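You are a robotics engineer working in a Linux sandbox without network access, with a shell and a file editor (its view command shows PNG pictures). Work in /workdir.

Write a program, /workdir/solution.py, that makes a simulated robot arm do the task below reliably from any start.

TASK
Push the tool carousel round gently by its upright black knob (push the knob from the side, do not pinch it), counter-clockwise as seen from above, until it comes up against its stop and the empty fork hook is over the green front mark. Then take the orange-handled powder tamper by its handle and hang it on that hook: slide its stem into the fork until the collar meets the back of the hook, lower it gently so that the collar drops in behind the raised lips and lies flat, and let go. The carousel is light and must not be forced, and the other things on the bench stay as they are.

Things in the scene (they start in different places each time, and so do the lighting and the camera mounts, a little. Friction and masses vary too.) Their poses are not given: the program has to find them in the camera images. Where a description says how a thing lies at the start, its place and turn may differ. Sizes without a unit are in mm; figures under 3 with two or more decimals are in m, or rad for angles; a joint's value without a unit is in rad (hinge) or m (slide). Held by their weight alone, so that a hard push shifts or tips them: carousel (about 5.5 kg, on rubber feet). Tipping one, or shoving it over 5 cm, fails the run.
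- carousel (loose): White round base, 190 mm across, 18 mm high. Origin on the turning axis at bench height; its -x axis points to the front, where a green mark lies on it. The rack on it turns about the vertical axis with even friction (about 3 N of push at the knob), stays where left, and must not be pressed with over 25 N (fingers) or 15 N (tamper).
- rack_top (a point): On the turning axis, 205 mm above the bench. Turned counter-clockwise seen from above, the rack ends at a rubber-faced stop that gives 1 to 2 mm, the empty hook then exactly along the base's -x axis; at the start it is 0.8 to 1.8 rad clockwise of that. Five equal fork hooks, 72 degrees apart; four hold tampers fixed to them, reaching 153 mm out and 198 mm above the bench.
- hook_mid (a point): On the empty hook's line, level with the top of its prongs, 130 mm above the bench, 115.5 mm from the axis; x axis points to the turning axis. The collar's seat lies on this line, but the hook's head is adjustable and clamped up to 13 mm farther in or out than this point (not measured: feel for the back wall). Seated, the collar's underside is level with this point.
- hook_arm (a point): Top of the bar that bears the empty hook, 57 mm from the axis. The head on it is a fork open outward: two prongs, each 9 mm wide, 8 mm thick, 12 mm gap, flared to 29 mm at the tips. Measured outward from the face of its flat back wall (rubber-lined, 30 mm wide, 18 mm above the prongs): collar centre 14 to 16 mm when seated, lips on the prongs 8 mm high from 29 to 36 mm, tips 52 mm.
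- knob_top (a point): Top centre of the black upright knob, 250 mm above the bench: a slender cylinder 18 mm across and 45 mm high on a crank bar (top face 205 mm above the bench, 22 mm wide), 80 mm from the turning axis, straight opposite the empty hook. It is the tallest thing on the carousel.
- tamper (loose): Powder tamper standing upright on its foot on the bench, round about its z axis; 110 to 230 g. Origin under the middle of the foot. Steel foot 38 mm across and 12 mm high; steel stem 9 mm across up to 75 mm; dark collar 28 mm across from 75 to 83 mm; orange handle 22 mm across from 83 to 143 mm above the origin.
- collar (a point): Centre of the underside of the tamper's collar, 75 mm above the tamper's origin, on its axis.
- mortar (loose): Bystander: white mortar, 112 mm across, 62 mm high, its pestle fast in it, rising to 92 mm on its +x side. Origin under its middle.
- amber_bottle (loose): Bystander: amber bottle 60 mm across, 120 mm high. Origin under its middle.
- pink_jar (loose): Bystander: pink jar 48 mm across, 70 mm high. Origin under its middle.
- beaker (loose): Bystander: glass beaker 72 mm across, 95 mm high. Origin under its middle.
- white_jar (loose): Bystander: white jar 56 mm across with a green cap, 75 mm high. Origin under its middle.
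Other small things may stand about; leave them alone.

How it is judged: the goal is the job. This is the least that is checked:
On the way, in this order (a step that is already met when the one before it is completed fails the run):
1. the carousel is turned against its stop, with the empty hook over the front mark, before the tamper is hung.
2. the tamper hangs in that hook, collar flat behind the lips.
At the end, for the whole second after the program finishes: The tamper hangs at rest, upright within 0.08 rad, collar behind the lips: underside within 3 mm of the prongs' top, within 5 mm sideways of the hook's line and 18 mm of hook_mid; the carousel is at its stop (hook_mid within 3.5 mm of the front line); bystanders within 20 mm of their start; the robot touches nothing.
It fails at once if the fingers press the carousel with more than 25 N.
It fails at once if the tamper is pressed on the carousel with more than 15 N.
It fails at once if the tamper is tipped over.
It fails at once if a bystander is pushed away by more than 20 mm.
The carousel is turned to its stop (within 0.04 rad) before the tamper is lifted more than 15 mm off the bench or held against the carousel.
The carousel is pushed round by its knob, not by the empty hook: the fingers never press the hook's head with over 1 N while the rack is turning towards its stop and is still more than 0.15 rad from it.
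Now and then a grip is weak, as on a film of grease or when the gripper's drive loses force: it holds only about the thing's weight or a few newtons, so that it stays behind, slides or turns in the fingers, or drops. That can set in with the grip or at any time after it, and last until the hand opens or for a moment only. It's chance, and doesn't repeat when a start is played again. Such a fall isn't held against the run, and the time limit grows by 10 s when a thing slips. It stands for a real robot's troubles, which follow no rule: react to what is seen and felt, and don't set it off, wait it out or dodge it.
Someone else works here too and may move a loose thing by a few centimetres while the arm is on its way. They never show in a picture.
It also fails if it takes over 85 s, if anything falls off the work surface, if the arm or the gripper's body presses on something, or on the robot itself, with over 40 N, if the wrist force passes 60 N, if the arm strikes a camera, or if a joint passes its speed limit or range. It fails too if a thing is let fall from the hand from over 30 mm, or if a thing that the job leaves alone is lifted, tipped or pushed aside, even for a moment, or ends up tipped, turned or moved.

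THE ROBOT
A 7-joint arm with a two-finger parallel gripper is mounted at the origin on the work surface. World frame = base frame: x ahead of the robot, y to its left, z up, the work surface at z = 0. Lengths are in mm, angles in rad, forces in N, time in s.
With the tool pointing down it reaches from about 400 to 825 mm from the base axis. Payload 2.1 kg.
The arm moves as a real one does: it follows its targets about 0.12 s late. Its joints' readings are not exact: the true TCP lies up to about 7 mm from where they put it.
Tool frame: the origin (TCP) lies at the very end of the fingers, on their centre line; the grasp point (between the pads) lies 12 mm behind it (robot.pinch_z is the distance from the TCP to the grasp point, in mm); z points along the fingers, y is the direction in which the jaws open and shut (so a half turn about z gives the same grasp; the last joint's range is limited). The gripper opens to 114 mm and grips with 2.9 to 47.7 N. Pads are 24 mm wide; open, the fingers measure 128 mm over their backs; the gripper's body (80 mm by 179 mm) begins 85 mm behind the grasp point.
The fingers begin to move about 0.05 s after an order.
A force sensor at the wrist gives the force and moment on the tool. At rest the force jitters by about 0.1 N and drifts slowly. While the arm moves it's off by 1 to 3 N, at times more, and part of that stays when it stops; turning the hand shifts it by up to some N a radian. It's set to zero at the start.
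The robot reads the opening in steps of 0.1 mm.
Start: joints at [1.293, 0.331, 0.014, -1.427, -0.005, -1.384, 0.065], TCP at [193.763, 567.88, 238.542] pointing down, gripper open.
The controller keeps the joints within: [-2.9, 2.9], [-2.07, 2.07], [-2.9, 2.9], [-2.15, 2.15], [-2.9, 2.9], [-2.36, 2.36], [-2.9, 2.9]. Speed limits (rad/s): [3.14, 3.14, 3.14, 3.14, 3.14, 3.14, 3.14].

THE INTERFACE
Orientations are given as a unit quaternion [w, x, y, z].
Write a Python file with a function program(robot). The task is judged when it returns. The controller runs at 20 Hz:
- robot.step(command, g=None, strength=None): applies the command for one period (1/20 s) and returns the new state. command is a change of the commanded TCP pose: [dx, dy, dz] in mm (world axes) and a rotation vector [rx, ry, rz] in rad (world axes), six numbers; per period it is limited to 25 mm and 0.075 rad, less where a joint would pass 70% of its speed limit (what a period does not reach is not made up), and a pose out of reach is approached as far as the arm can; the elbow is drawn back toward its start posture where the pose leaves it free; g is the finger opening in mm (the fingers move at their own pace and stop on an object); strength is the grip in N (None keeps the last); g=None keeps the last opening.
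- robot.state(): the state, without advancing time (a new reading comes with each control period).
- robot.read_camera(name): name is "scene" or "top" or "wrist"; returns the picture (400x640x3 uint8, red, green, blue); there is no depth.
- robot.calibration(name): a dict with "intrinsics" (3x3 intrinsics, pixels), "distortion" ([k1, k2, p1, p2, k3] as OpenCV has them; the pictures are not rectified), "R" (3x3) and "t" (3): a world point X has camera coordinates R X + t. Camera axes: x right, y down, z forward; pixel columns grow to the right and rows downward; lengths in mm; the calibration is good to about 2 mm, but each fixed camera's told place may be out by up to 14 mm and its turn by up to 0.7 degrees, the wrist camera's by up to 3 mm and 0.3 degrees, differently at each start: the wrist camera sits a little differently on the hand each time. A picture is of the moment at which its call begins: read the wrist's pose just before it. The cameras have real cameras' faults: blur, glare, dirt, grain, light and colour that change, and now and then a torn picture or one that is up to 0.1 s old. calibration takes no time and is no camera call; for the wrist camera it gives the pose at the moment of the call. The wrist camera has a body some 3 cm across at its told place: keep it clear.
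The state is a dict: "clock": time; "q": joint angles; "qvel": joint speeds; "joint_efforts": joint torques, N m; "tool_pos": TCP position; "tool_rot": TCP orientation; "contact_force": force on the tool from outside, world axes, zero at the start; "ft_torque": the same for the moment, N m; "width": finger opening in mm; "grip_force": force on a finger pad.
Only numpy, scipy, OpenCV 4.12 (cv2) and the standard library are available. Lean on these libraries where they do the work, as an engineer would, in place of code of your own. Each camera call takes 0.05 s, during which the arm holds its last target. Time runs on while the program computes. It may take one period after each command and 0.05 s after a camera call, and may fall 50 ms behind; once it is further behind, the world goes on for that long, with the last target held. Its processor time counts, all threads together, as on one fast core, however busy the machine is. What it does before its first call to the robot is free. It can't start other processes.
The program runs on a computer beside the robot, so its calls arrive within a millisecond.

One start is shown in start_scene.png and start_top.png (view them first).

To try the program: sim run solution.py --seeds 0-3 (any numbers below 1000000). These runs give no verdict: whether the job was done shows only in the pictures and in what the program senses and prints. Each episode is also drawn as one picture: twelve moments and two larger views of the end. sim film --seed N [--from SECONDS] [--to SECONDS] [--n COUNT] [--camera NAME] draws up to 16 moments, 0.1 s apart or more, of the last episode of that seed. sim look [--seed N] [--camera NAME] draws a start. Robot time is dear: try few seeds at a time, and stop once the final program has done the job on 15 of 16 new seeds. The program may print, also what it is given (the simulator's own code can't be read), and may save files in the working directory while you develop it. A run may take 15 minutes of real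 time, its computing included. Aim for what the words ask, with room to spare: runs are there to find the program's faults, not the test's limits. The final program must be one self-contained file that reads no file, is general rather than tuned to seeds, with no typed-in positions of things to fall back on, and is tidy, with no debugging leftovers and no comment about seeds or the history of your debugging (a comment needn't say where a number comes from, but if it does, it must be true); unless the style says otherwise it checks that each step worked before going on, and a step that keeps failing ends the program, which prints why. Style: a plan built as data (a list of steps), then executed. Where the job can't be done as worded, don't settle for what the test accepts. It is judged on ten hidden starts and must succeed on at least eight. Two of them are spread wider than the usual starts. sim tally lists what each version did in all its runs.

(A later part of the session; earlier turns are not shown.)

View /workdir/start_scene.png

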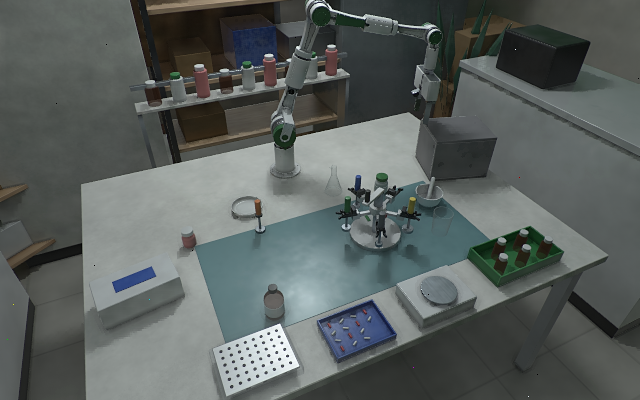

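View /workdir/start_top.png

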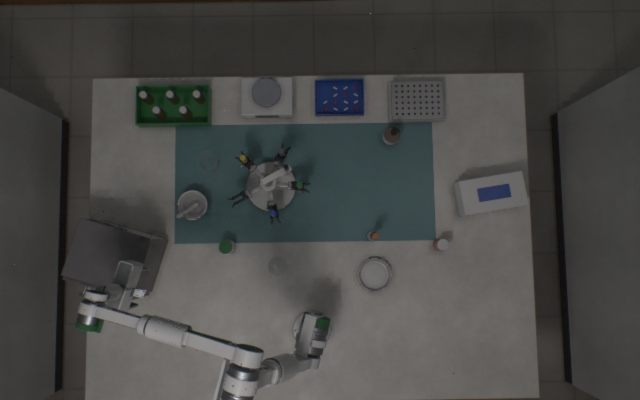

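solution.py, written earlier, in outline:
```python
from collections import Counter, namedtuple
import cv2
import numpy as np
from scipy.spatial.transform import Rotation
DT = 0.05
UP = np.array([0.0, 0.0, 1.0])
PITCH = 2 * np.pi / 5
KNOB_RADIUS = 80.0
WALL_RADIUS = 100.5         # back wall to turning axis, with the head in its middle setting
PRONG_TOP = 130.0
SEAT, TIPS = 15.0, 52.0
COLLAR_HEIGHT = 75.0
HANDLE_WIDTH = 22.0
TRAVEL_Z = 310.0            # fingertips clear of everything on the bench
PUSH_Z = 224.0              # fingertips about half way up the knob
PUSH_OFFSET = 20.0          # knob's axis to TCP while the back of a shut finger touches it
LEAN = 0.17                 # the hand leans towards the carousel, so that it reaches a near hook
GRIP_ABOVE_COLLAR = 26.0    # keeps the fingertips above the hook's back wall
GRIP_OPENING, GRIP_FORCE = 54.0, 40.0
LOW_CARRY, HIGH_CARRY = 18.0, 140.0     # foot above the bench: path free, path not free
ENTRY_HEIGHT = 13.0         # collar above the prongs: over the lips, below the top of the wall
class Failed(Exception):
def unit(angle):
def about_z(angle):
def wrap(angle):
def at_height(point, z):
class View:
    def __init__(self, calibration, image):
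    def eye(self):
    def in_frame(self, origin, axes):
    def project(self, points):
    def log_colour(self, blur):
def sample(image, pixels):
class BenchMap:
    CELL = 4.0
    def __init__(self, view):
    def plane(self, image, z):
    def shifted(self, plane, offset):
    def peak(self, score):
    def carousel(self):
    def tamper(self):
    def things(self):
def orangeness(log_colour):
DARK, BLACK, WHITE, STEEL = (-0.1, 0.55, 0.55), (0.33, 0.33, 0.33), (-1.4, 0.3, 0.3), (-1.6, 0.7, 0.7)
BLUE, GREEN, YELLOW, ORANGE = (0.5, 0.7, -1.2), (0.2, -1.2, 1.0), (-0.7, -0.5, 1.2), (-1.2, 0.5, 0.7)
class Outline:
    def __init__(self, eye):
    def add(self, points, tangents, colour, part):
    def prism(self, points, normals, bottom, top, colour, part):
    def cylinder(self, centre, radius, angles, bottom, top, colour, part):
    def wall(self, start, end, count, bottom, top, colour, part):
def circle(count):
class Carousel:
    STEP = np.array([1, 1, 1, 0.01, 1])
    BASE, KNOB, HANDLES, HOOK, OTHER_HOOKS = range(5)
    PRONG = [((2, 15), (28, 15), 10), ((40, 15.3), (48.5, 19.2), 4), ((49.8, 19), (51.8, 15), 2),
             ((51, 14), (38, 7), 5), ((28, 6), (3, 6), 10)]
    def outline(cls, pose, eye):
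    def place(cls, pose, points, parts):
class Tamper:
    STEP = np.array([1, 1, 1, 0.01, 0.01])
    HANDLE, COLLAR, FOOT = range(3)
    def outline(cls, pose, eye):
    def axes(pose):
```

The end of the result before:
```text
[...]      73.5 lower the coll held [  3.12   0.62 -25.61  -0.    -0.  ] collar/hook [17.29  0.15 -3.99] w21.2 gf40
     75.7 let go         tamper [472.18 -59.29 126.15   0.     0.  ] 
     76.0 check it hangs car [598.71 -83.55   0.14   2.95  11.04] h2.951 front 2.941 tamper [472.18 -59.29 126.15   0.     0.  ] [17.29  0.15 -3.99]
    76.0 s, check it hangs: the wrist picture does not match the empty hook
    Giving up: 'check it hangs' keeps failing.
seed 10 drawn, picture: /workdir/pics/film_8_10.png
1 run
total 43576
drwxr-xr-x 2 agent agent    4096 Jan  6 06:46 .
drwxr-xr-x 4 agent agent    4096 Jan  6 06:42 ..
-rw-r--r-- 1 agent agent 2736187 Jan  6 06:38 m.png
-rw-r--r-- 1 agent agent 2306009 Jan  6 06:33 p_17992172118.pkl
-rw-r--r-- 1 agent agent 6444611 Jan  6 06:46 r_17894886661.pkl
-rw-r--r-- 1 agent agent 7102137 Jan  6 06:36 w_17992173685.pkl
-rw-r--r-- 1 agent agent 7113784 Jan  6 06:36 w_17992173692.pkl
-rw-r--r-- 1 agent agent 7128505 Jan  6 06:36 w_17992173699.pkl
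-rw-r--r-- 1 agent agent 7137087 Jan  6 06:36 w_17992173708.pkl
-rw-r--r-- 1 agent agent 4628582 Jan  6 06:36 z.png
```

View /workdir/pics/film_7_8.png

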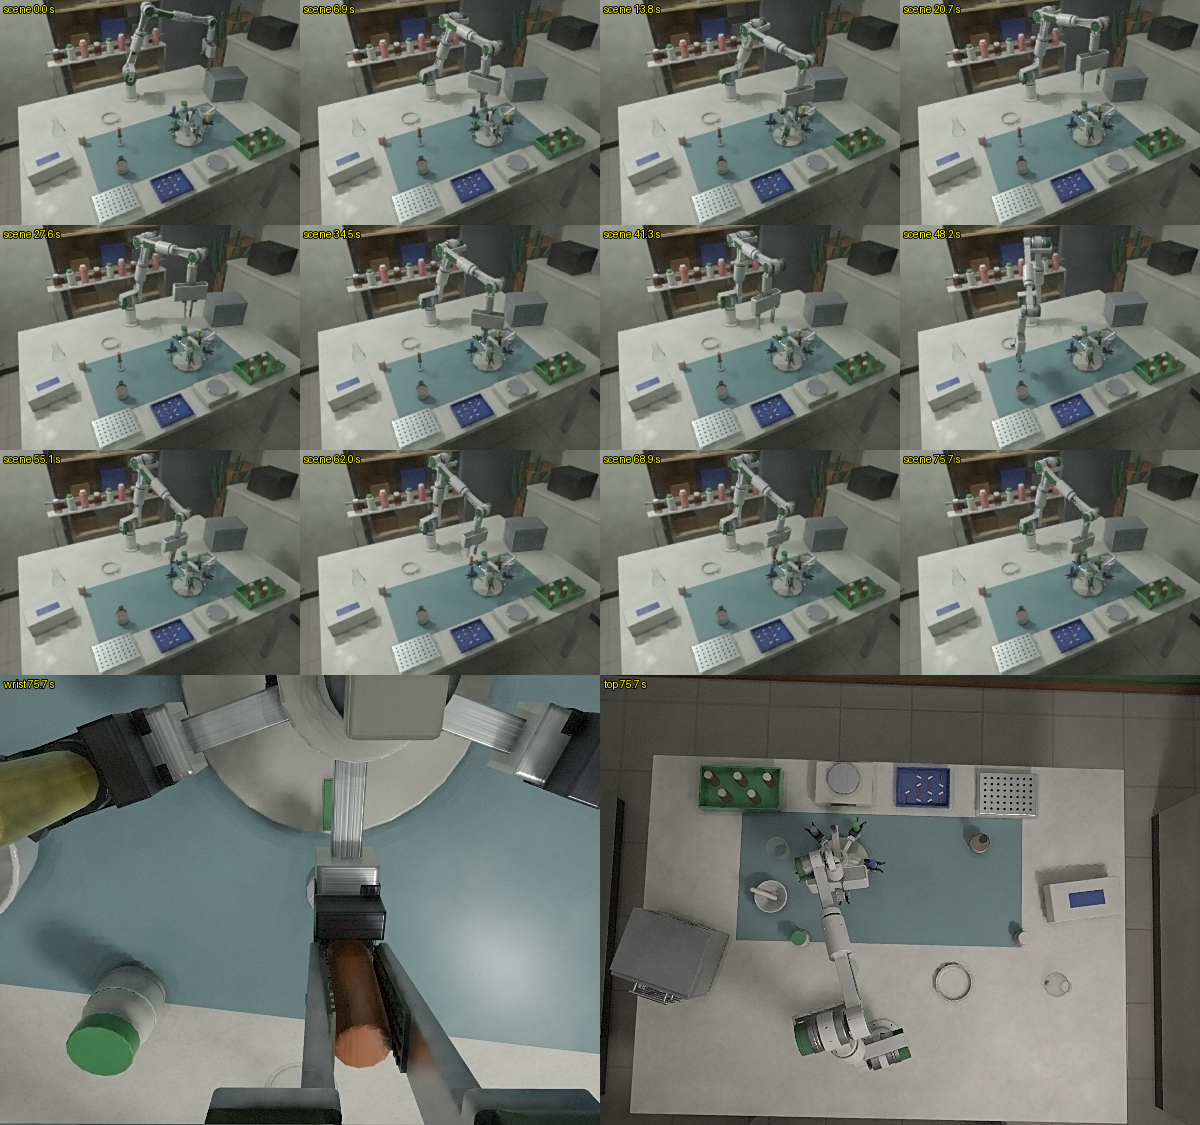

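```bash
cd /workdir; cat > show.py <<'E'
from solution import *
import pickle,sys
np.set_printoptions(precision=3,suppress=True,linewidth=170)
def load(f):
    L,F,T=pickle.load(open(f,'rb'))
    return L,[(t,n,m,Fit(*ft),View(c,cv2.imdecode(j,1)[...,::-1].copy()),p0) for t,n,m,ft,c,j,p0 in F],T
def draw(m,fit,v,size=None,f=3):
    M=dict(Carousel=Carousel,Tamper=Tamper)[m]; e=expected_edges(M,fit.pose,v)
    im=cv2.resize(v.image[...,::-1],None,fx=f,fy=f,interpolation=cv2.INTER_CUBIC)
    for u,g in zip(e.pixels,list(fit.matched)+[0]*50): cv2.circle(im,tuple(np.round((u+.5)*f-.5).astype(int)),1,(0,255,0) if g else (0,0,255),-1)
    if size:
        c=(e.pixels.max(0)+e.pixels.min(0))/2*f; im=cv2.getRectSubPix(im,size,tuple(np.round(c)))
    return im
def plot(series,W=1500,H=220):
    out=[]
    for name,t,ys in series:
        im=np.full((H,W,3),255,np.uint8); ys=np.array(ys).reshape(len(t),-1); lo,hi=ys.min(),ys.max()+1e-6; t=np.array(t)
        X=(t-t[0])/(t[-1]-t[0])*(W-60)+50
        for g in np.linspace(lo,hi,5):
            y=int(H-10-(g-lo)/(hi-lo)*(H-30)); cv2.line(im,(50,y),(W,y),(220,220,220)); cv2.putText(im,'%.1f'%g,(0,y),0,.4,(0,0,0))
        for s in np.arange(np.ceil(t[0]),t[-1]): x=int(np.interp(s,t,X)); cv2.line(im,(x,20),(x,H),(220,220,220)); cv2.putText(im,'%d'%s,(x,H-2),0,.4,(0,0,0))
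        for y,c in zip(ys.T,[(0,0,255),(0,160,0),(255,0,0)]): cv2.polylines(im,[np.c_[X,H-10-(y-lo)/(hi-lo)*(H-30)].astype(np.int32)],False,c)
        cv2.putText(im,name,(60,14),0,.5,(0,0,0)); out.append(im)
    return np.vstack(out)
def trace(L,t0,t1):
    l=[x for x in L if t0<=x[0]<=t1]; t=[x[0] for x in l]
    return [('force hand frame',t,[x[4]['contact_force']@about_z(x[3]) for x in l]),('pos-target',t,[(x[4]['tool_pos']-x[2])@about_z(x[3]) for x in l])]
E
cat > t4.py <<'E'
from show import *
L,F,T=load('d/r_17894886661.pkl')
cv2.imwrite('d/z.png',plot(trace(L,11.5,21)+trace(L,29,37)+trace(L,52.4,62)))
for i,x in enumerate(F): print(i,'%.1f'%x[0],x[1][:12],x[2],x[3].pose,[round(float(share(x[3],k)),2) for k in np.unique(x[3].parts)])
E
python3 t4.py
```

View /workdir/d/z.png

```text
0 5.8 survey the b Carousel [598.32  -82.147   0.962   1.662   9.282] [0.74, 0.75, 0.93, 0.95, 0.56]
1 6.0 survey the b Carousel [598.263 -82.153   0.904   1.662   9.235] [0.72, 0.92, 0.94, 0.97, 0.56]
2 9.3 reach behind Carousel [604.438 -81.184   1.255   1.665   7.883] [0.54, 0.54, 0.92, 0.07, 0.67]
3 9.5 reach behind Carousel [604.426 -81.227   1.431   1.664   3.493] [0.52, 0.5, 0.93, 0.15, 0.69]
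4 23.6 R:find_carou Carousel [598.948 -82.066   0.242   1.692  -0.168] [0.78, 0.12, 0.15, 0.52, 0.4]
5 23.7 R:find_carou Carousel [598.995 -82.007   0.504   1.691  -0.282] [0.78, 0.21, 0.15, 0.5, 0.42]
6 26.8 reach behind Carousel [605.73  -80.88    0.913   1.686  -3.985] [0.62, 0.04, 0.05, 0.29, 0.54]
7 27.0 reach behind Carousel [605.752 -80.996   0.936   1.685   0.768] [0.63, 0.17, 0.05, 0.21, 0.5]
8 39.7 check the ho Carousel [599.92  -83.741   0.183   2.944  10.951] [0.7, 0.87, 0.95, 0.71]
9 39.9 check the ho Carousel [599.972 -83.755   0.037   2.944  11.193] [0.68, 0.83, 0.95, 0.71]
10 41.8 locate the t Tamper [ 432.225 -334.739   72.646   -0.009   -0.002] [0.92, 1.0, 1.0]
11 41.9 locate the t Tamper [ 432.195 -334.776   72.567   -0.009   -0.002] [0.94, 1.0, 1.0]
12 43.3 grip its han Tamper [ 431.595 -335.314   71.539   -0.014   -0.004] [0.96, 1.0, 1.0]
13 43.3 grip its han Tamper [ 431.514 -335.452   71.237   -0.013   -0.004] [0.94, 1.0, 1.0]
14 44.9 grip its han Tamper [ 431.098 -336.004   72.37    -0.016   -0.004] [0.98, 0.27, 0.96]
15 44.9 grip its han Tamper [ 431.066 -336.081   72.244   -0.016   -0.004] [0.98, 0.27, 0.96]
16 45.9 grip its han Tamper [  2.493   0.569 -25.14   -0.006   0.008] [0.71, 0.18, 0.96]
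17 46.0 grip its han Tamper [  2.404   0.615 -25.258  -0.007   0.008] [0.73, 0.18, 0.96]
18 46.2 carry it to  Tamper [  2.427   0.598 -25.244  -0.007   0.009] [0.81, 0.23, 0.96]
19 46.4 carry it to  Tamper [  2.849   0.593 -24.469  -0.006   0.014] [0.77, 0.18, 0.96]
20 46.6 carry it to  Tamper [  5.776   1.191 -20.646  -0.01    0.039] [0.5, 1.0, 0.82]
21 46.7 carry it to  Tamper [  3.057   0.678 -24.185  -0.007   0.018] [0.79, 0.27, 0.82]
22 46.7 carry it to  Tamper [  6.056   1.241 -20.182  -0.01    0.041] [0.56, 1.0, 0.79]
23 46.8 carry it to  Tamper [  5.989   1.26  -20.154  -0.011   0.04 ] [0.52, 1.0, 0.79]
24 47.0 carry it to  Tamper [  6.077   1.26  -20.037  -0.011   0.041] [0.5, 1.0, 0.79]
25 47.2 carry it to  Tamper [  6.106   1.235 -20.048  -0.011   0.042] [0.52, 1.0, 0.79]
26 47.4 carry it to  Tamper [  5.537   1.066 -20.426  -0.009   0.036] [0.69, 0.91, 0.82]
27 47.6 carry it to  Tamper [  5.849   1.085 -20.249  -0.009   0.039] [0.62, 0.95, 0.79]
28 47.8 carry it to  Tamper [  5.778   1.09  -20.728  -0.009   0.041] [0.58, 0.91, 0.79]
29 48.0 carry it to  Tamper [  5.699   1.1   -20.48   -0.009   0.039] [0.65, 0.95, 0.79]
30 48.2 carry it to  Tamper [  5.528   1.048 -20.841  -0.01    0.038] [0.54, 1.0, 0.82]
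31 48.4 carry it to  Tamper [  5.67    1.113 -20.563  -0.01    0.039] [0.46, 0.95, 0.86]
32 48.6 carry it to  Tamper [  5.238   1.043 -21.144  -0.01    0.036] [0.56, 1.0, 0.86]
33 48.8 carry it to  Tamper [  5.148   1.032 -21.181  -0.011   0.035] [0.56, 1.0, 0.79]
34 49.0 carry it to  Tamper [  4.116   0.8   -22.34   -0.01    0.027] [0.62, 0.41, 0.79]
35 49.2 carry it to  Tamper [  4.236   0.687 -21.77   -0.007   0.027] [0.71, 0.41, 0.75]
36 49.4 carry it to  Tamper [  4.088   0.912 -22.183  -0.01    0.026] [0.73, 0.41, 0.79]
37 49.6 carry it to  Tamper [  4.455   1.037 -21.586  -0.01    0.03 ] [0.67, 0.5, 0.79]
38 49.8 carry it to  Tamper [  4.727   1.243 -21.269  -0.011   0.031] [0.63, 0.68, 0.57]
39 50.0 carry it to  Tamper [  4.476   1.136 -21.583  -0.012   0.03 ] [0.62, 0.59, 0.5]
40 50.2 carry it to  Tamper [  4.061   1.056 -22.164  -0.012   0.028] [0.73, 0.36, 0.5]
41 50.4 carry it to  Tamper [  5.051   1.342 -20.977  -0.011   0.031] [0.52, 0.86, 0.68]
42 50.9 carry it to  Tamper [  3.265   0.747 -23.622  -0.01    0.018] [0.67, 0.36, 0.68]
43 51.0 carry it to  Tamper [  3.576   0.768 -23.13   -0.009   0.021] [0.73, 0.41, 0.68]
44 51.0 line up with Carousel [598.272 -84.027   0.132   2.947  11.089] [0.59, 0.84]
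45 51.1 line up with Carousel [598.401 -83.761   0.142   2.949  11.102] [0.53, 0.81]
46 51.3 line up with Tamper [  3.105   0.666 -24.015  -0.009   0.015] [0.73, 0.27, 0.71]
47 51.5 line up with Tamper [  3.156   0.735 -24.004  -0.009   0.015] [0.69, 0.27, 0.64]
48 51.7 line up with Tamper [  2.903   0.738 -24.288  -0.009   0.013] [0.67, 0.23, 0.68]
49 51.9 line up with Tamper [  3.001   0.722 -23.958  -0.01    0.016] [0.69, 0.18, 0.75]
50 52.2 line up with Carousel [598.707 -83.556   0.14    2.951  11.04 ] [0.67, 0.89]
51 52.3 line up with Carousel [598.716 -83.535   0.14    2.951  11.048] [0.68, 0.89]
52 52.3 line up with Tamper [  2.144   0.615 -25.895  -0.006  -0.003] [0.77, 0.18, 0.57]
53 52.4 line up with Tamper [  2.342   0.739 -26.035  -0.005  -0.009] [0.79, 0.23, 0.64]
54 52.6 slide in to  Tamper [  2.185   0.696 -26.255  -0.003  -0.01 ] [0.83, 0.23, 0.64]
55 52.8 slide in to  Tamper [  2.258   0.565 -25.615  -0.006   0.001] [0.73, 0.14, 0.71]
56 53.0 slide in to  Tamper [  2.322   0.608 -26.162  -0.004  -0.011] [0.73, 0.27, 0.68]
57 53.2 slide in to  Tamper [  2.496   0.7   -24.77   -0.006   0.012] [0.67, 0.23, 0.57]
58 53.4 slide in to  Tamper [  2.403   0.604 -25.114  -0.006   0.008] [0.73, 0.14, 0.5]
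59 53.6 slide in to  Tamper [  2.054   0.672 -25.605  -0.005   0.005] [0.73, 0.23, 0.54]
60 62.5 check it han Carousel [598.739 -82.632   0.113   2.953  11.016] [0.83, 0.45, 0.5, 0.54]
61 62.5 check it han Carousel [598.787 -82.589   0.174   2.953  11.008] [0.83, 0.45, 0.47, 0.58]
62 62.6 check it han Carousel [598.788 -82.584   0.157   2.954  11.017] [0.83, 0.4, 0.47, 0.54]
63 62.6 check it han Carousel [598.775 -82.602   0.185   2.953  10.997] [0.83, 0.4, 0.47, 0.54]
64 62.7 check it han Carousel [598.738 -82.661   0.157   2.953  11.008] [0.83, 0.42, 0.48, 0.5]
65 64.3 R:close_on_h Tamper [471.94  -59.228 126.294  -0.002   0.001] [0.98, 0.45, 0.43]
66 64.4 R:close_on_h Tamper [472.087 -59.313 126.406  -0.003   0.   ] [0.98, 0.41, 0.39]
67 65.4 R:close_on_h Tamper [  3.12    0.641 -25.613  -0.003  -0.003] [0.67, 0.64, 0.43]
68 65.4 R:close_on_h Tamper [  3.126   0.593 -25.602  -0.003  -0.003] [0.69, 0.68, 0.39]
69 65.6 slide in to  Tamper [  2.657   0.562 -26.337  -0.003  -0.008] [0.71, 0.59, 0.43]
70 65.8 slide in to  Tamper [  2.997   0.677 -25.939  -0.002  -0.007] [0.69, 0.73, 0.5]
71 66.0 slide in to  Tamper [  3.69    0.774 -25.453  -0.004  -0.019] [0.77, 0.59, 0.39]
72 66.2 slide in to  Tamper [  4.479   0.716 -25.039  -0.003  -0.033] [0.73, 0.32, 0.39]
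73 66.4 slide in to  Tamper [  3.121   0.723 -25.752  -0.003  -0.005] [0.73, 0.14, 0.39]
74 66.6 slide in to  Tamper [  3.19    0.662 -25.652  -0.003  -0.004] [0.77, 0.27, 0.39]
75 66.8 slide in to  Tamper [  3.249   0.876 -25.076  -0.001   0.003] [0.77, 0.32, 0.57]
76 67.0 slide in to  Tamper [  3.538   0.903 -24.689  -0.002   0.005] [0.69, 0.27, 0.54]
77 75.8 check it han Carousel [598.558 -82.726   0.094   2.952  10.997] [0.83, 0.4, 0.48, 0.38]
78 75.8 check it han Carousel [598.671 -82.6     0.087   2.953  11.002] [0.83, 0.38, 0.47, 0.54]
79 75.9 check it han Carousel [598.651 -82.53    0.058   2.953  11.001] [0.83, 0.45, 0.47, 0.5]
80 75.9 check it han Carousel [598.581 -82.588   0.051   2.953  10.992] [0.85, 0.45, 0.47, 0.38]
81 76.0 check it han Carousel [598.58  -82.698   0.087   2.952  10.991] [0.83, 0.4, 0.47, 0.33]
```

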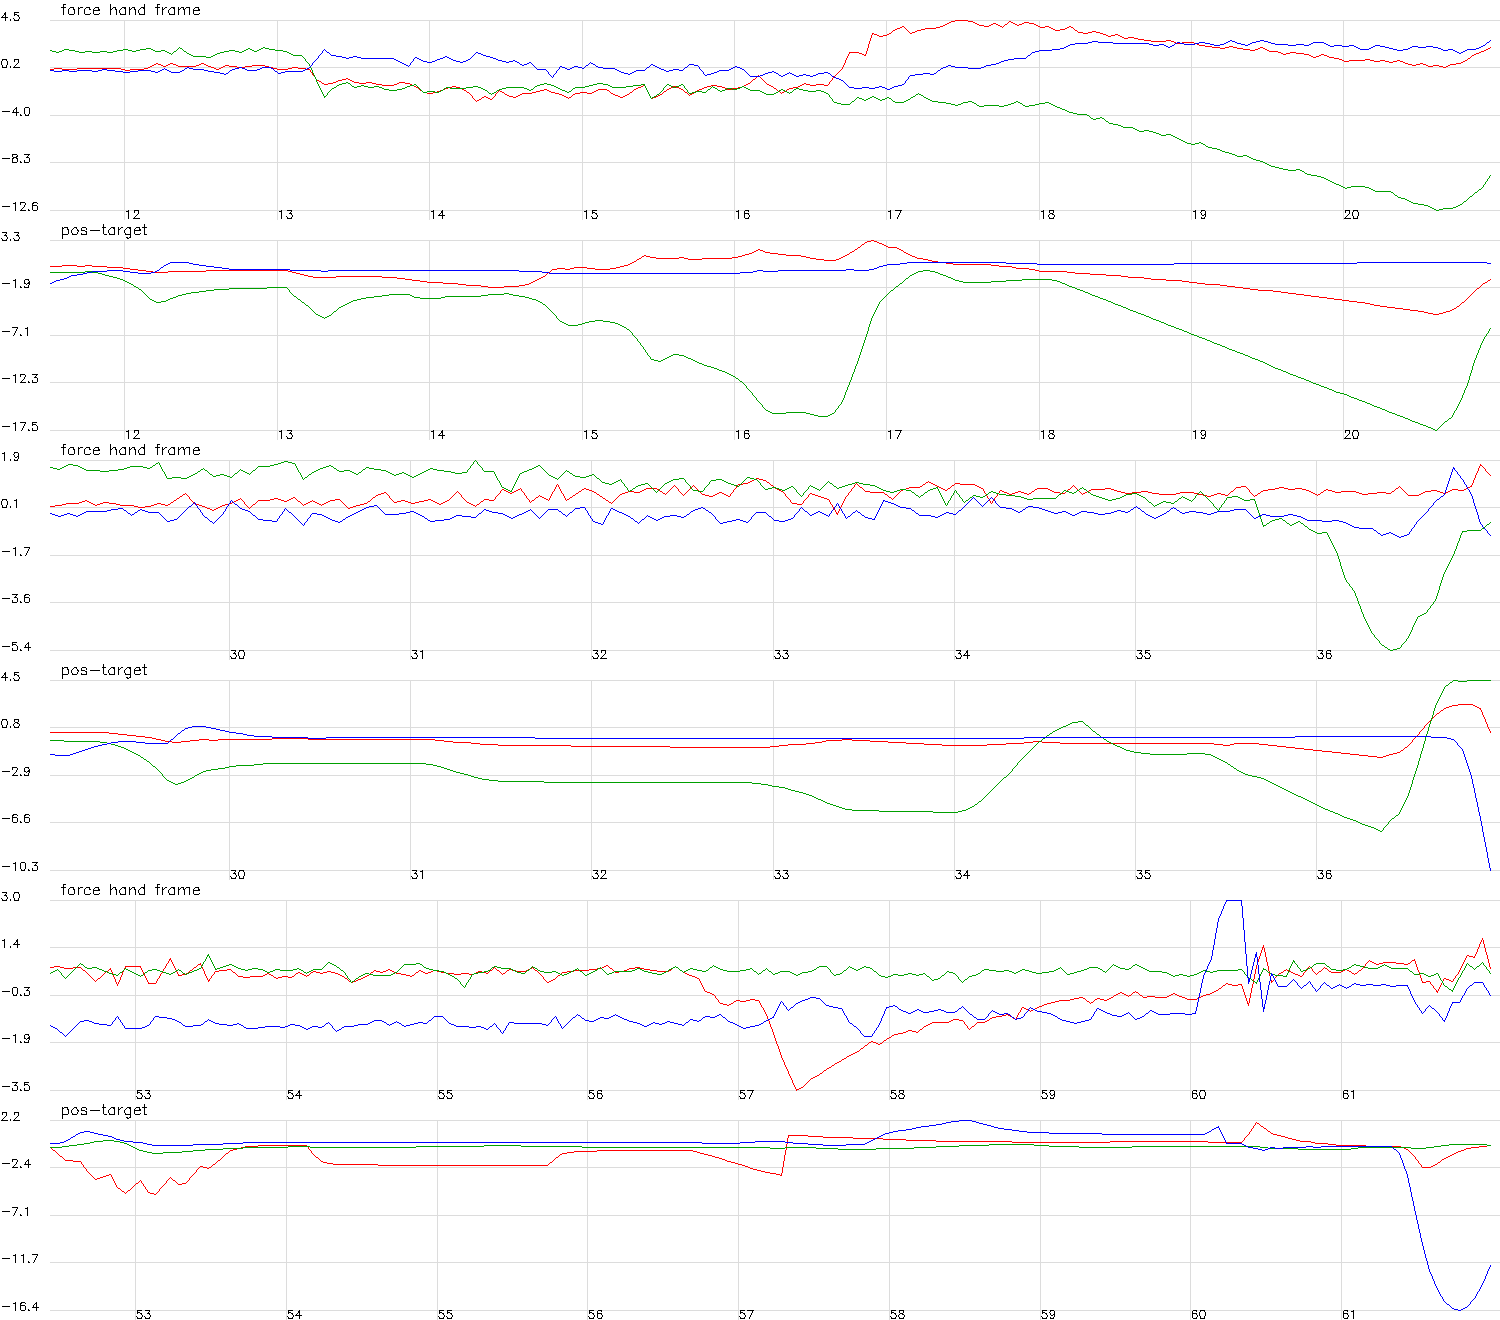

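```bash
cd /workdir; cat > t5.py <<'E'
from show import *
L,F,T=load('d/r_17894886661.pkl')
ims=[draw(F[i][2],F[i][3],F[i][4],(480,760),f) for i,f in ((12,6),(14,4),(16,4),(22,4),(52,4),(59,4),(65,4),(67,4))]
cv2.imwrite('d/z.png',np.vstack([np.hstack(ims[:4]),np.hstack(ims[4:])]))
ims=[draw(F[i][2],F[i][3],F[i][4],None,1.5) for i in (8,44,50,60)]
cv2.imwrite('d/m.png',np.vstack([np.hstack(ims[:2]),np.hstack(ims[2:])]))
E
python3 t5.py
```

View /workdir/d/z.png

View /workdir/d/m.png

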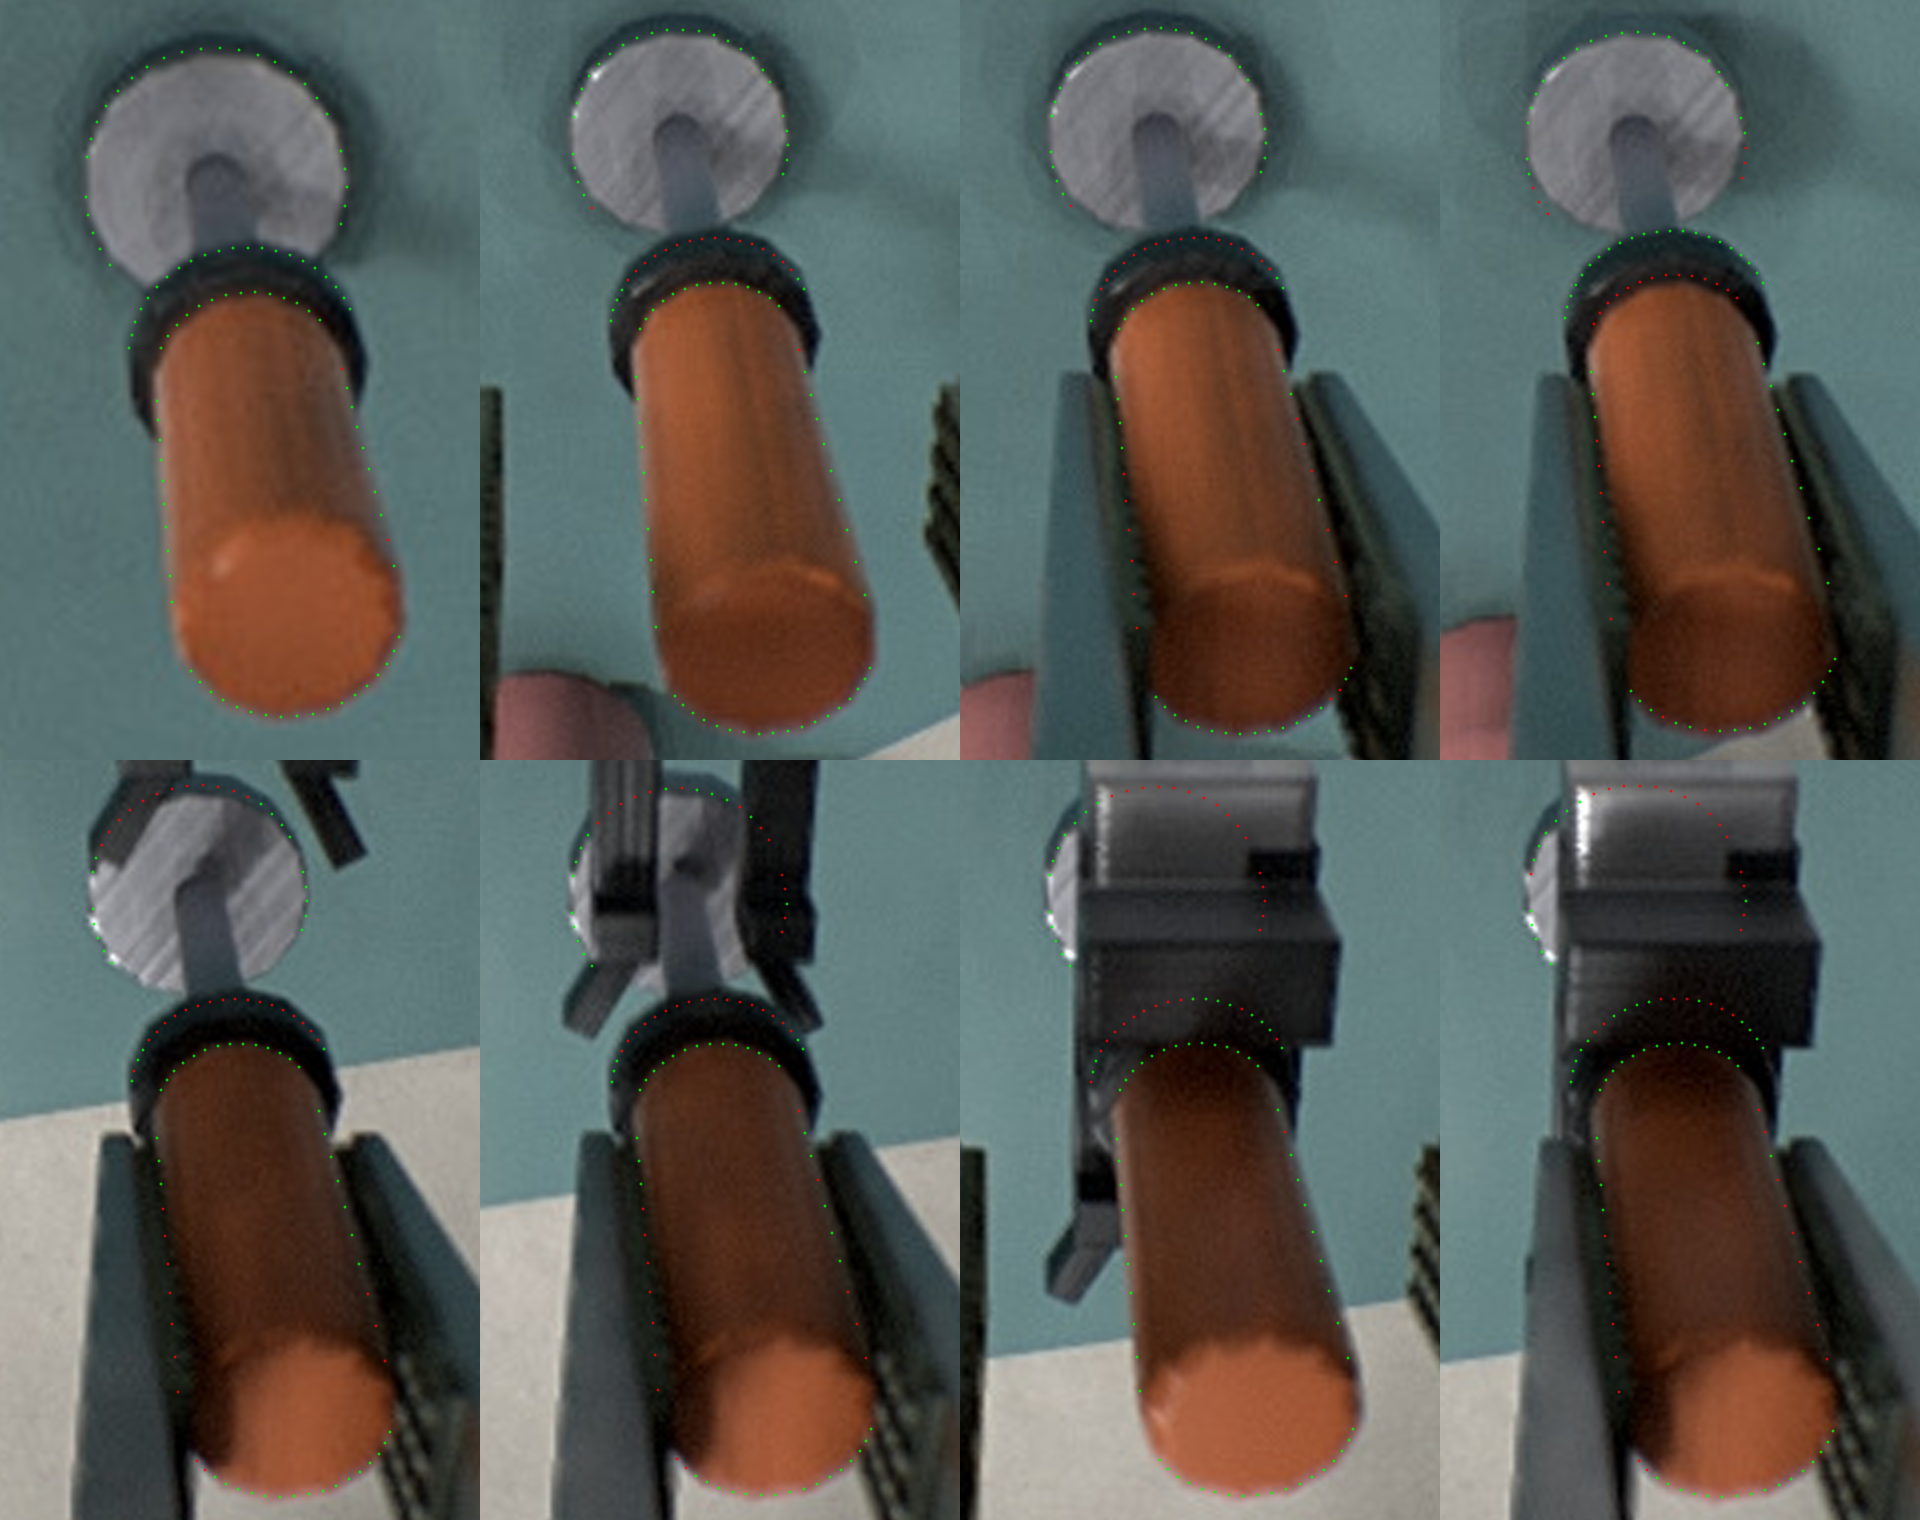

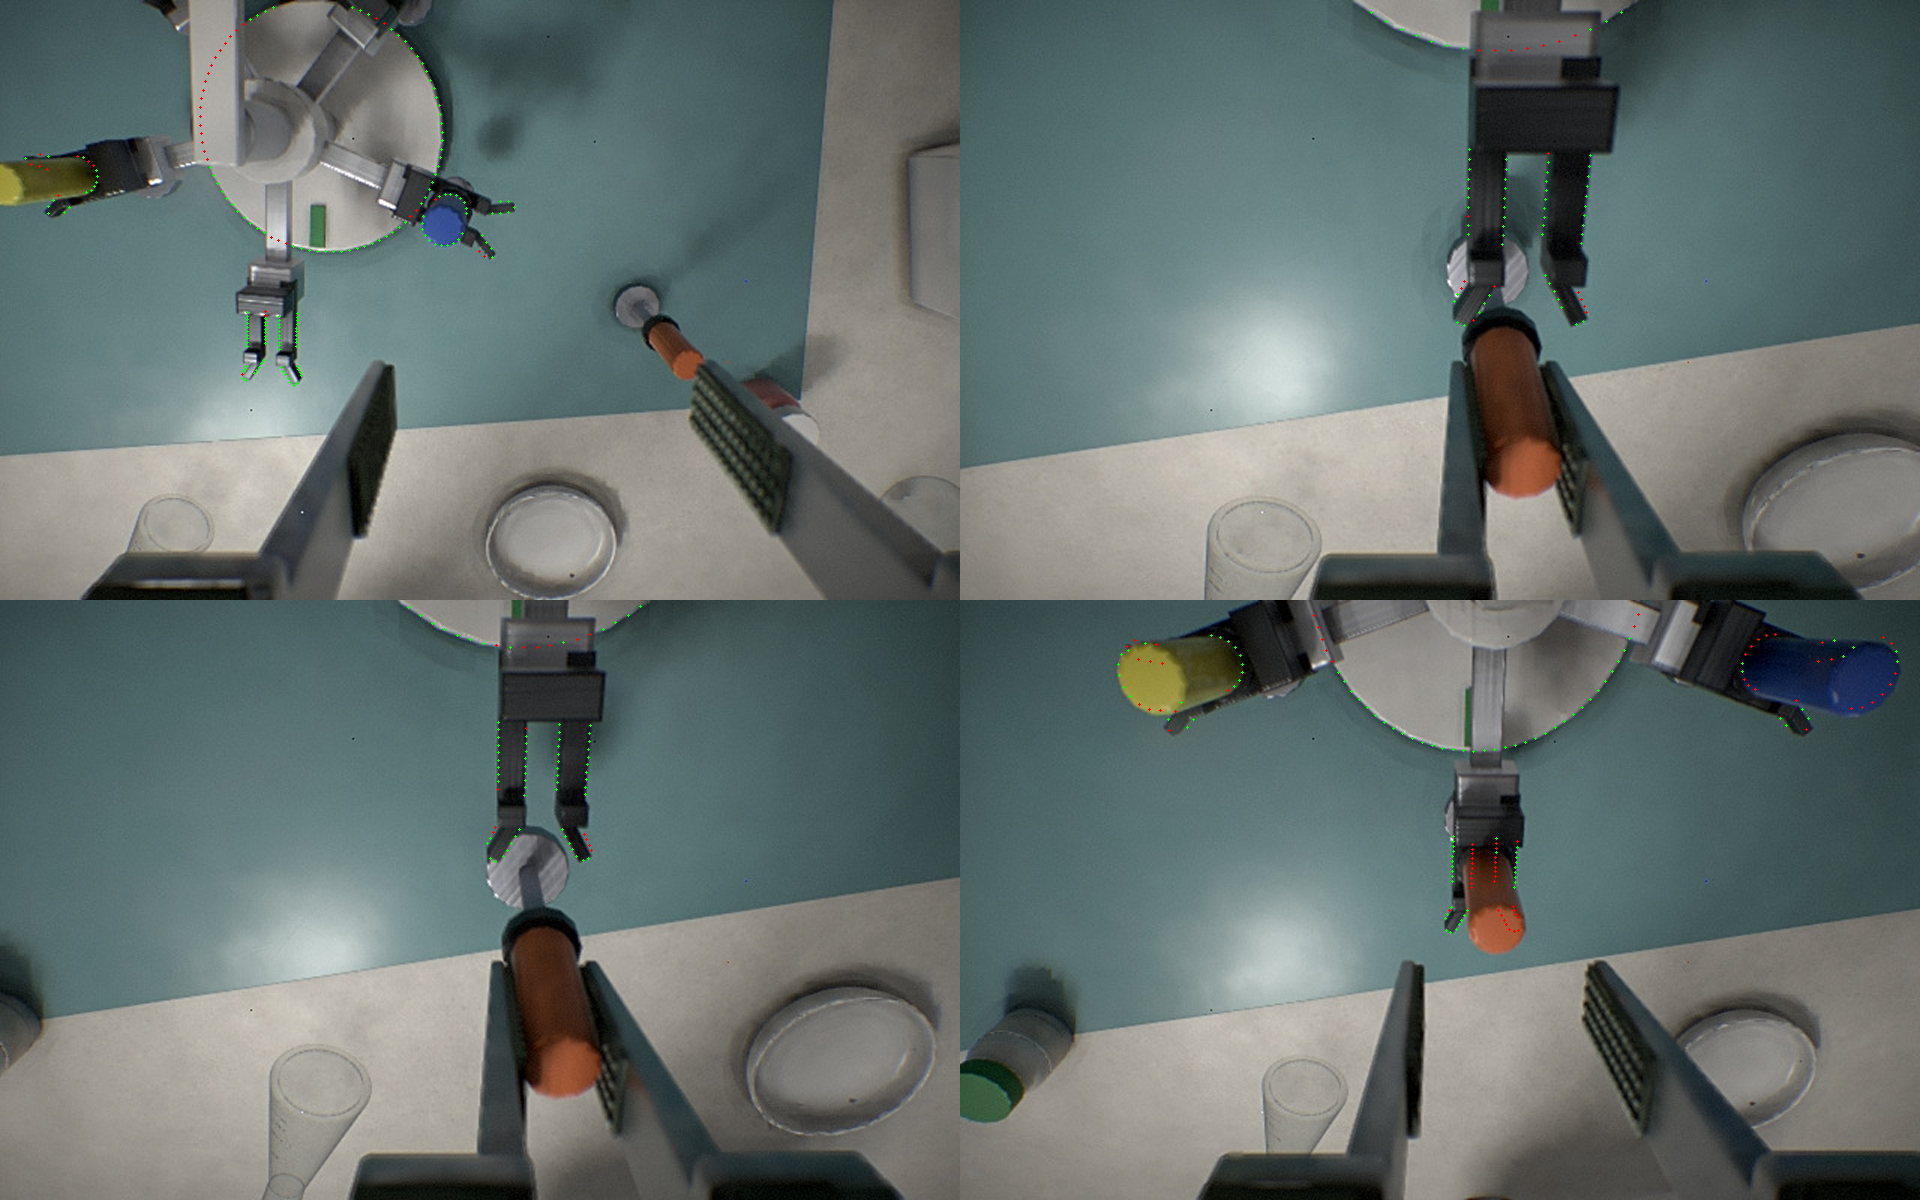

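```bash
cd /workdir; cat > t6.py <<'E'
from show import *
import glob
L,F,T=load('d/r_17894886661.pkl')
def mk(rt=10.6,zt=67,zb=8,rs=10.8,rc=13.8,zc=.5,rf=18.5):
  class M(Tamper):
    @classmethod
    def outline(cls, pose, eye):
        o = Outline(cls.axes(pose).T @ (eye - pose[:3]))
        near, centre = np.arctan2(o.eye[1], o.eye[0]), np.zeros(3)
        o.cylinder(centre, rt, near + np.pi + np.linspace(-1.2, 1.2, 18), 8, zt, ORANGE, 0)
        o.cylinder(centre, rs, near + np.linspace(-1.0, 1.0, 14), zb, 67, ORANGE, 1)
        graze = np.arccos(11 / max(np.hypot(*o.eye[:2]), 12))
        for side in (1, -1):
            o.add(rs * unit(near + side * graze) + np.outer(np.linspace(12, 62, 10), UP), side * UP,ORANGE, 2)
        o.cylinder(centre, rc, near + np.linspace(-1.3, 1.3, 22), zc, 8, BLACK, 3)
        o.cylinder(centre, rf, near + np.linspace(-2.3, 2.3, 28), -63, -63, STEEL, 4)
        return np.vstack(o.rows)
  return M
V=[(F[i][4],F[i][3].pose) for i in (10,12,14,16,22,52,65)]
for f in sorted(glob.glob('d/w_*')):
    v,l=pickle.load(open(f,'rb')); d={t:View(c,im) for t,c,im,s in v}; tp=np.r_[BenchMap(d['top']).tamper()+75*UP,0,0]
    for k in 'ef': tp=fit_tamper(d[k],tp,80,(20,20,2,.005,.005)); V.append((d[k],tp))
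def resid(M,pose,view):
    reach=3;image = cv2.GaussianBlur(view.image.astype(np.float32), (0, 0), 0.7)
    edges = expected_edges(M, pose, view); steps = np.arange(-reach - 1.5, reach + 1.6, 0.25)
    profile = sample(image, edges.pixels[:, None] + steps[:, None] * edges.normals[:, None])
    s = np.einsum("nkc,nc->nk", profile, edges.colours); sl=s[:,8:]-s[:,:-8]; e=steps[4:-4][sl.argmax(1)]
    return np.array([np.median(e[edges.parts==k]) for k in range(5)])
for kw in ({},dict(zb=9.5,rs=11,rc=14,zc=0,rt=10.7,zt=67.5)):
  M=mk(**kw);print(kw)
  for v,p in V:
    p=p.copy();p[3:]=0
    a=refine(M,p,v,(20,20,10,.0001,.0001)); b=refine(M,p,v,(20,20,10,.05,.05))
    print(a.pose[:3],resid(M,a.pose,v),b.pose)
E
python3 t6.py
```

```text
{}
[ 431.371 -336.017   66.782] [-0.25  -0.125 -0.125 -0.25   1.25 ] [ 431.739 -336.371   65.275    0.002   -0.017]
[ 431.439 -334.974   70.823] [-0.125 -0.75   0.125  0.     1.125] [ 431.518 -335.692   68.136    0.013   -0.017]
[ 431.734 -333.833   73.972] [ 0.   -1.75  0.    0.    1.  ] [ 431.901 -334.213   72.945    0.007   -0.015]
[  5.055   1.037 -23.05 ] [ 0.    -2.    -1.375  0.     1.   ] [  3.873   0.898 -25.681  -0.     -0.024]
[  5.593   1.053 -22.252] [-1.    -2.    -1.5   -0.25   0.625] [  3.644   1.001 -26.142  -0.006  -0.023]
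[  5.319   1.138 -22.463] [-0.375 -1.75  -2.5    0.     0.375] [  4.298   1.029 -24.526  -0.005  -0.017]
[472.748 -59.127 127.054] [ 0.    -0.375  0.375  1.625  1.125] [472.055 -58.975 125.343   0.005  -0.018]
[ 481.536 -265.474   77.794] [ 0.125  0.125 -0.25  -0.75   0.5  ] [ 480.385 -265.69    70.991   -0.006   -0.015]
[ 479.559 -265.112   73.042] [-0.125 -0.125  0.25   0.     1.25 ] [ 478.827 -265.476   68.204   -0.003   -0.023]
[ 435.684 -354.816   72.706] [ 0.    -0.125  0.25  -0.25   1.   ] [ 435.43  -355.574   69.571   -0.013   -0.015]
[ 435.277 -354.378   74.271] [ 0.    -0.625  0.25   0.     1.25 ] [ 434.654 -355.156   70.676   -0.008   -0.021]
[ 431.326 -329.278   71.328] [-0.25  -0.25   0.125 -0.25   0.75 ] [ 431.22  -329.925   67.746   -0.007   -0.016]
[ 430.115 -329.677   69.66 ] [-0.25  -0.25   0.25  -0.125  1.375] [ 430.236 -330.232   68.017   -0.008   -0.015]
[ 360.268 -302.945   75.306] [-0.125  0.25  -1.625 -0.5    0.375] [ 359.429 -303.201   69.069   -0.009   -0.016]
[ 359.169 -302.297   73.181] [-0.375 -0.25   0.625  0.     1.25 ] [ 358.642 -302.791   68.604   -0.007   -0.018]
{'zb': 9.5, 'rs': 11, 'rc': 14, 'zc': 0, 'rt': 10.7, 'zt': 67.5}
[ 430.913 -337.101   63.158] [-0.125  0.     0.    -0.25   1.375] [ 431.461 -337.472   61.813    0.001   -0.019]
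[ 430.995 -336.114   68.157] [0.  0.  0.  0.  1.5] [ 430.717 -337.589   62.923    0.025   -0.021]
[ 431.141 -335.329   71.787] [-0.125 -0.125  0.     0.25   1.875] [ 431.076 -336.331   69.182    0.021   -0.023]
[  3.25    0.703 -25.613] [ 0.    -0.25  -1.625  0.     1.625] [  1.782   0.43  -29.335   0.002  -0.04 ]
[  3.448   0.744 -25.378] [-0.25  -0.25  -2.     0.     1.375] [  1.571   0.44  -29.81   -0.004  -0.038]
[  3.572   0.788 -24.887] [-0.375 -0.25  -2.375  0.25   0.75 ] [  2.38    0.52  -27.841  -0.003  -0.03 ]
[473.246 -59.149 126.868] [ 0.    -0.25  -0.25   0.375  0.75 ] [472.638 -58.922 125.005   0.006  -0.022]
[ 481.637 -265.57    77.383] [ 0.125  0.    -0.375 -1.     0.25 ] [ 480.651 -265.695   71.463   -0.006   -0.013]
[ 478.862 -265.247   70.507] [ 0.     0.     0.125 -0.25   1.25 ] [ 477.808 -265.692   64.032   -0.001   -0.028]
[ 435.027 -355.048   69.882] [-0.125  0.     0.125 -0.5    1.25 ] [ 435.224 -355.756   68.751   -0.015   -0.01 ]
[ 434.14  -354.857   71.072] [0.  0.  0.  0.  1.5] [ 433.116 -355.86    65.715   -0.008   -0.028]
[ 431.975 -329.221   72.854] [-0.25  -0.25   0.125 -0.75   0.5  ] [ 431.247 -330.05    67.164   -0.008   -0.015]
[ 429.456 -329.964   67.218] [-0.125  0.125  0.25  -0.25   1.625] [ 429.611 -330.674   64.612   -0.008   -0.022]
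[ 360.824 -303.054   77.085] [-0.625  0.125 -0.75  -1.     0.25 ] [ 359.359 -303.294   67.952   -0.009   -0.015]
[ 358.441 -302.545   69.989] [-0.25  0.    0.5   0.    1.25] [ 357.836 -303.16    64.48    -0.005   -0.023]
```

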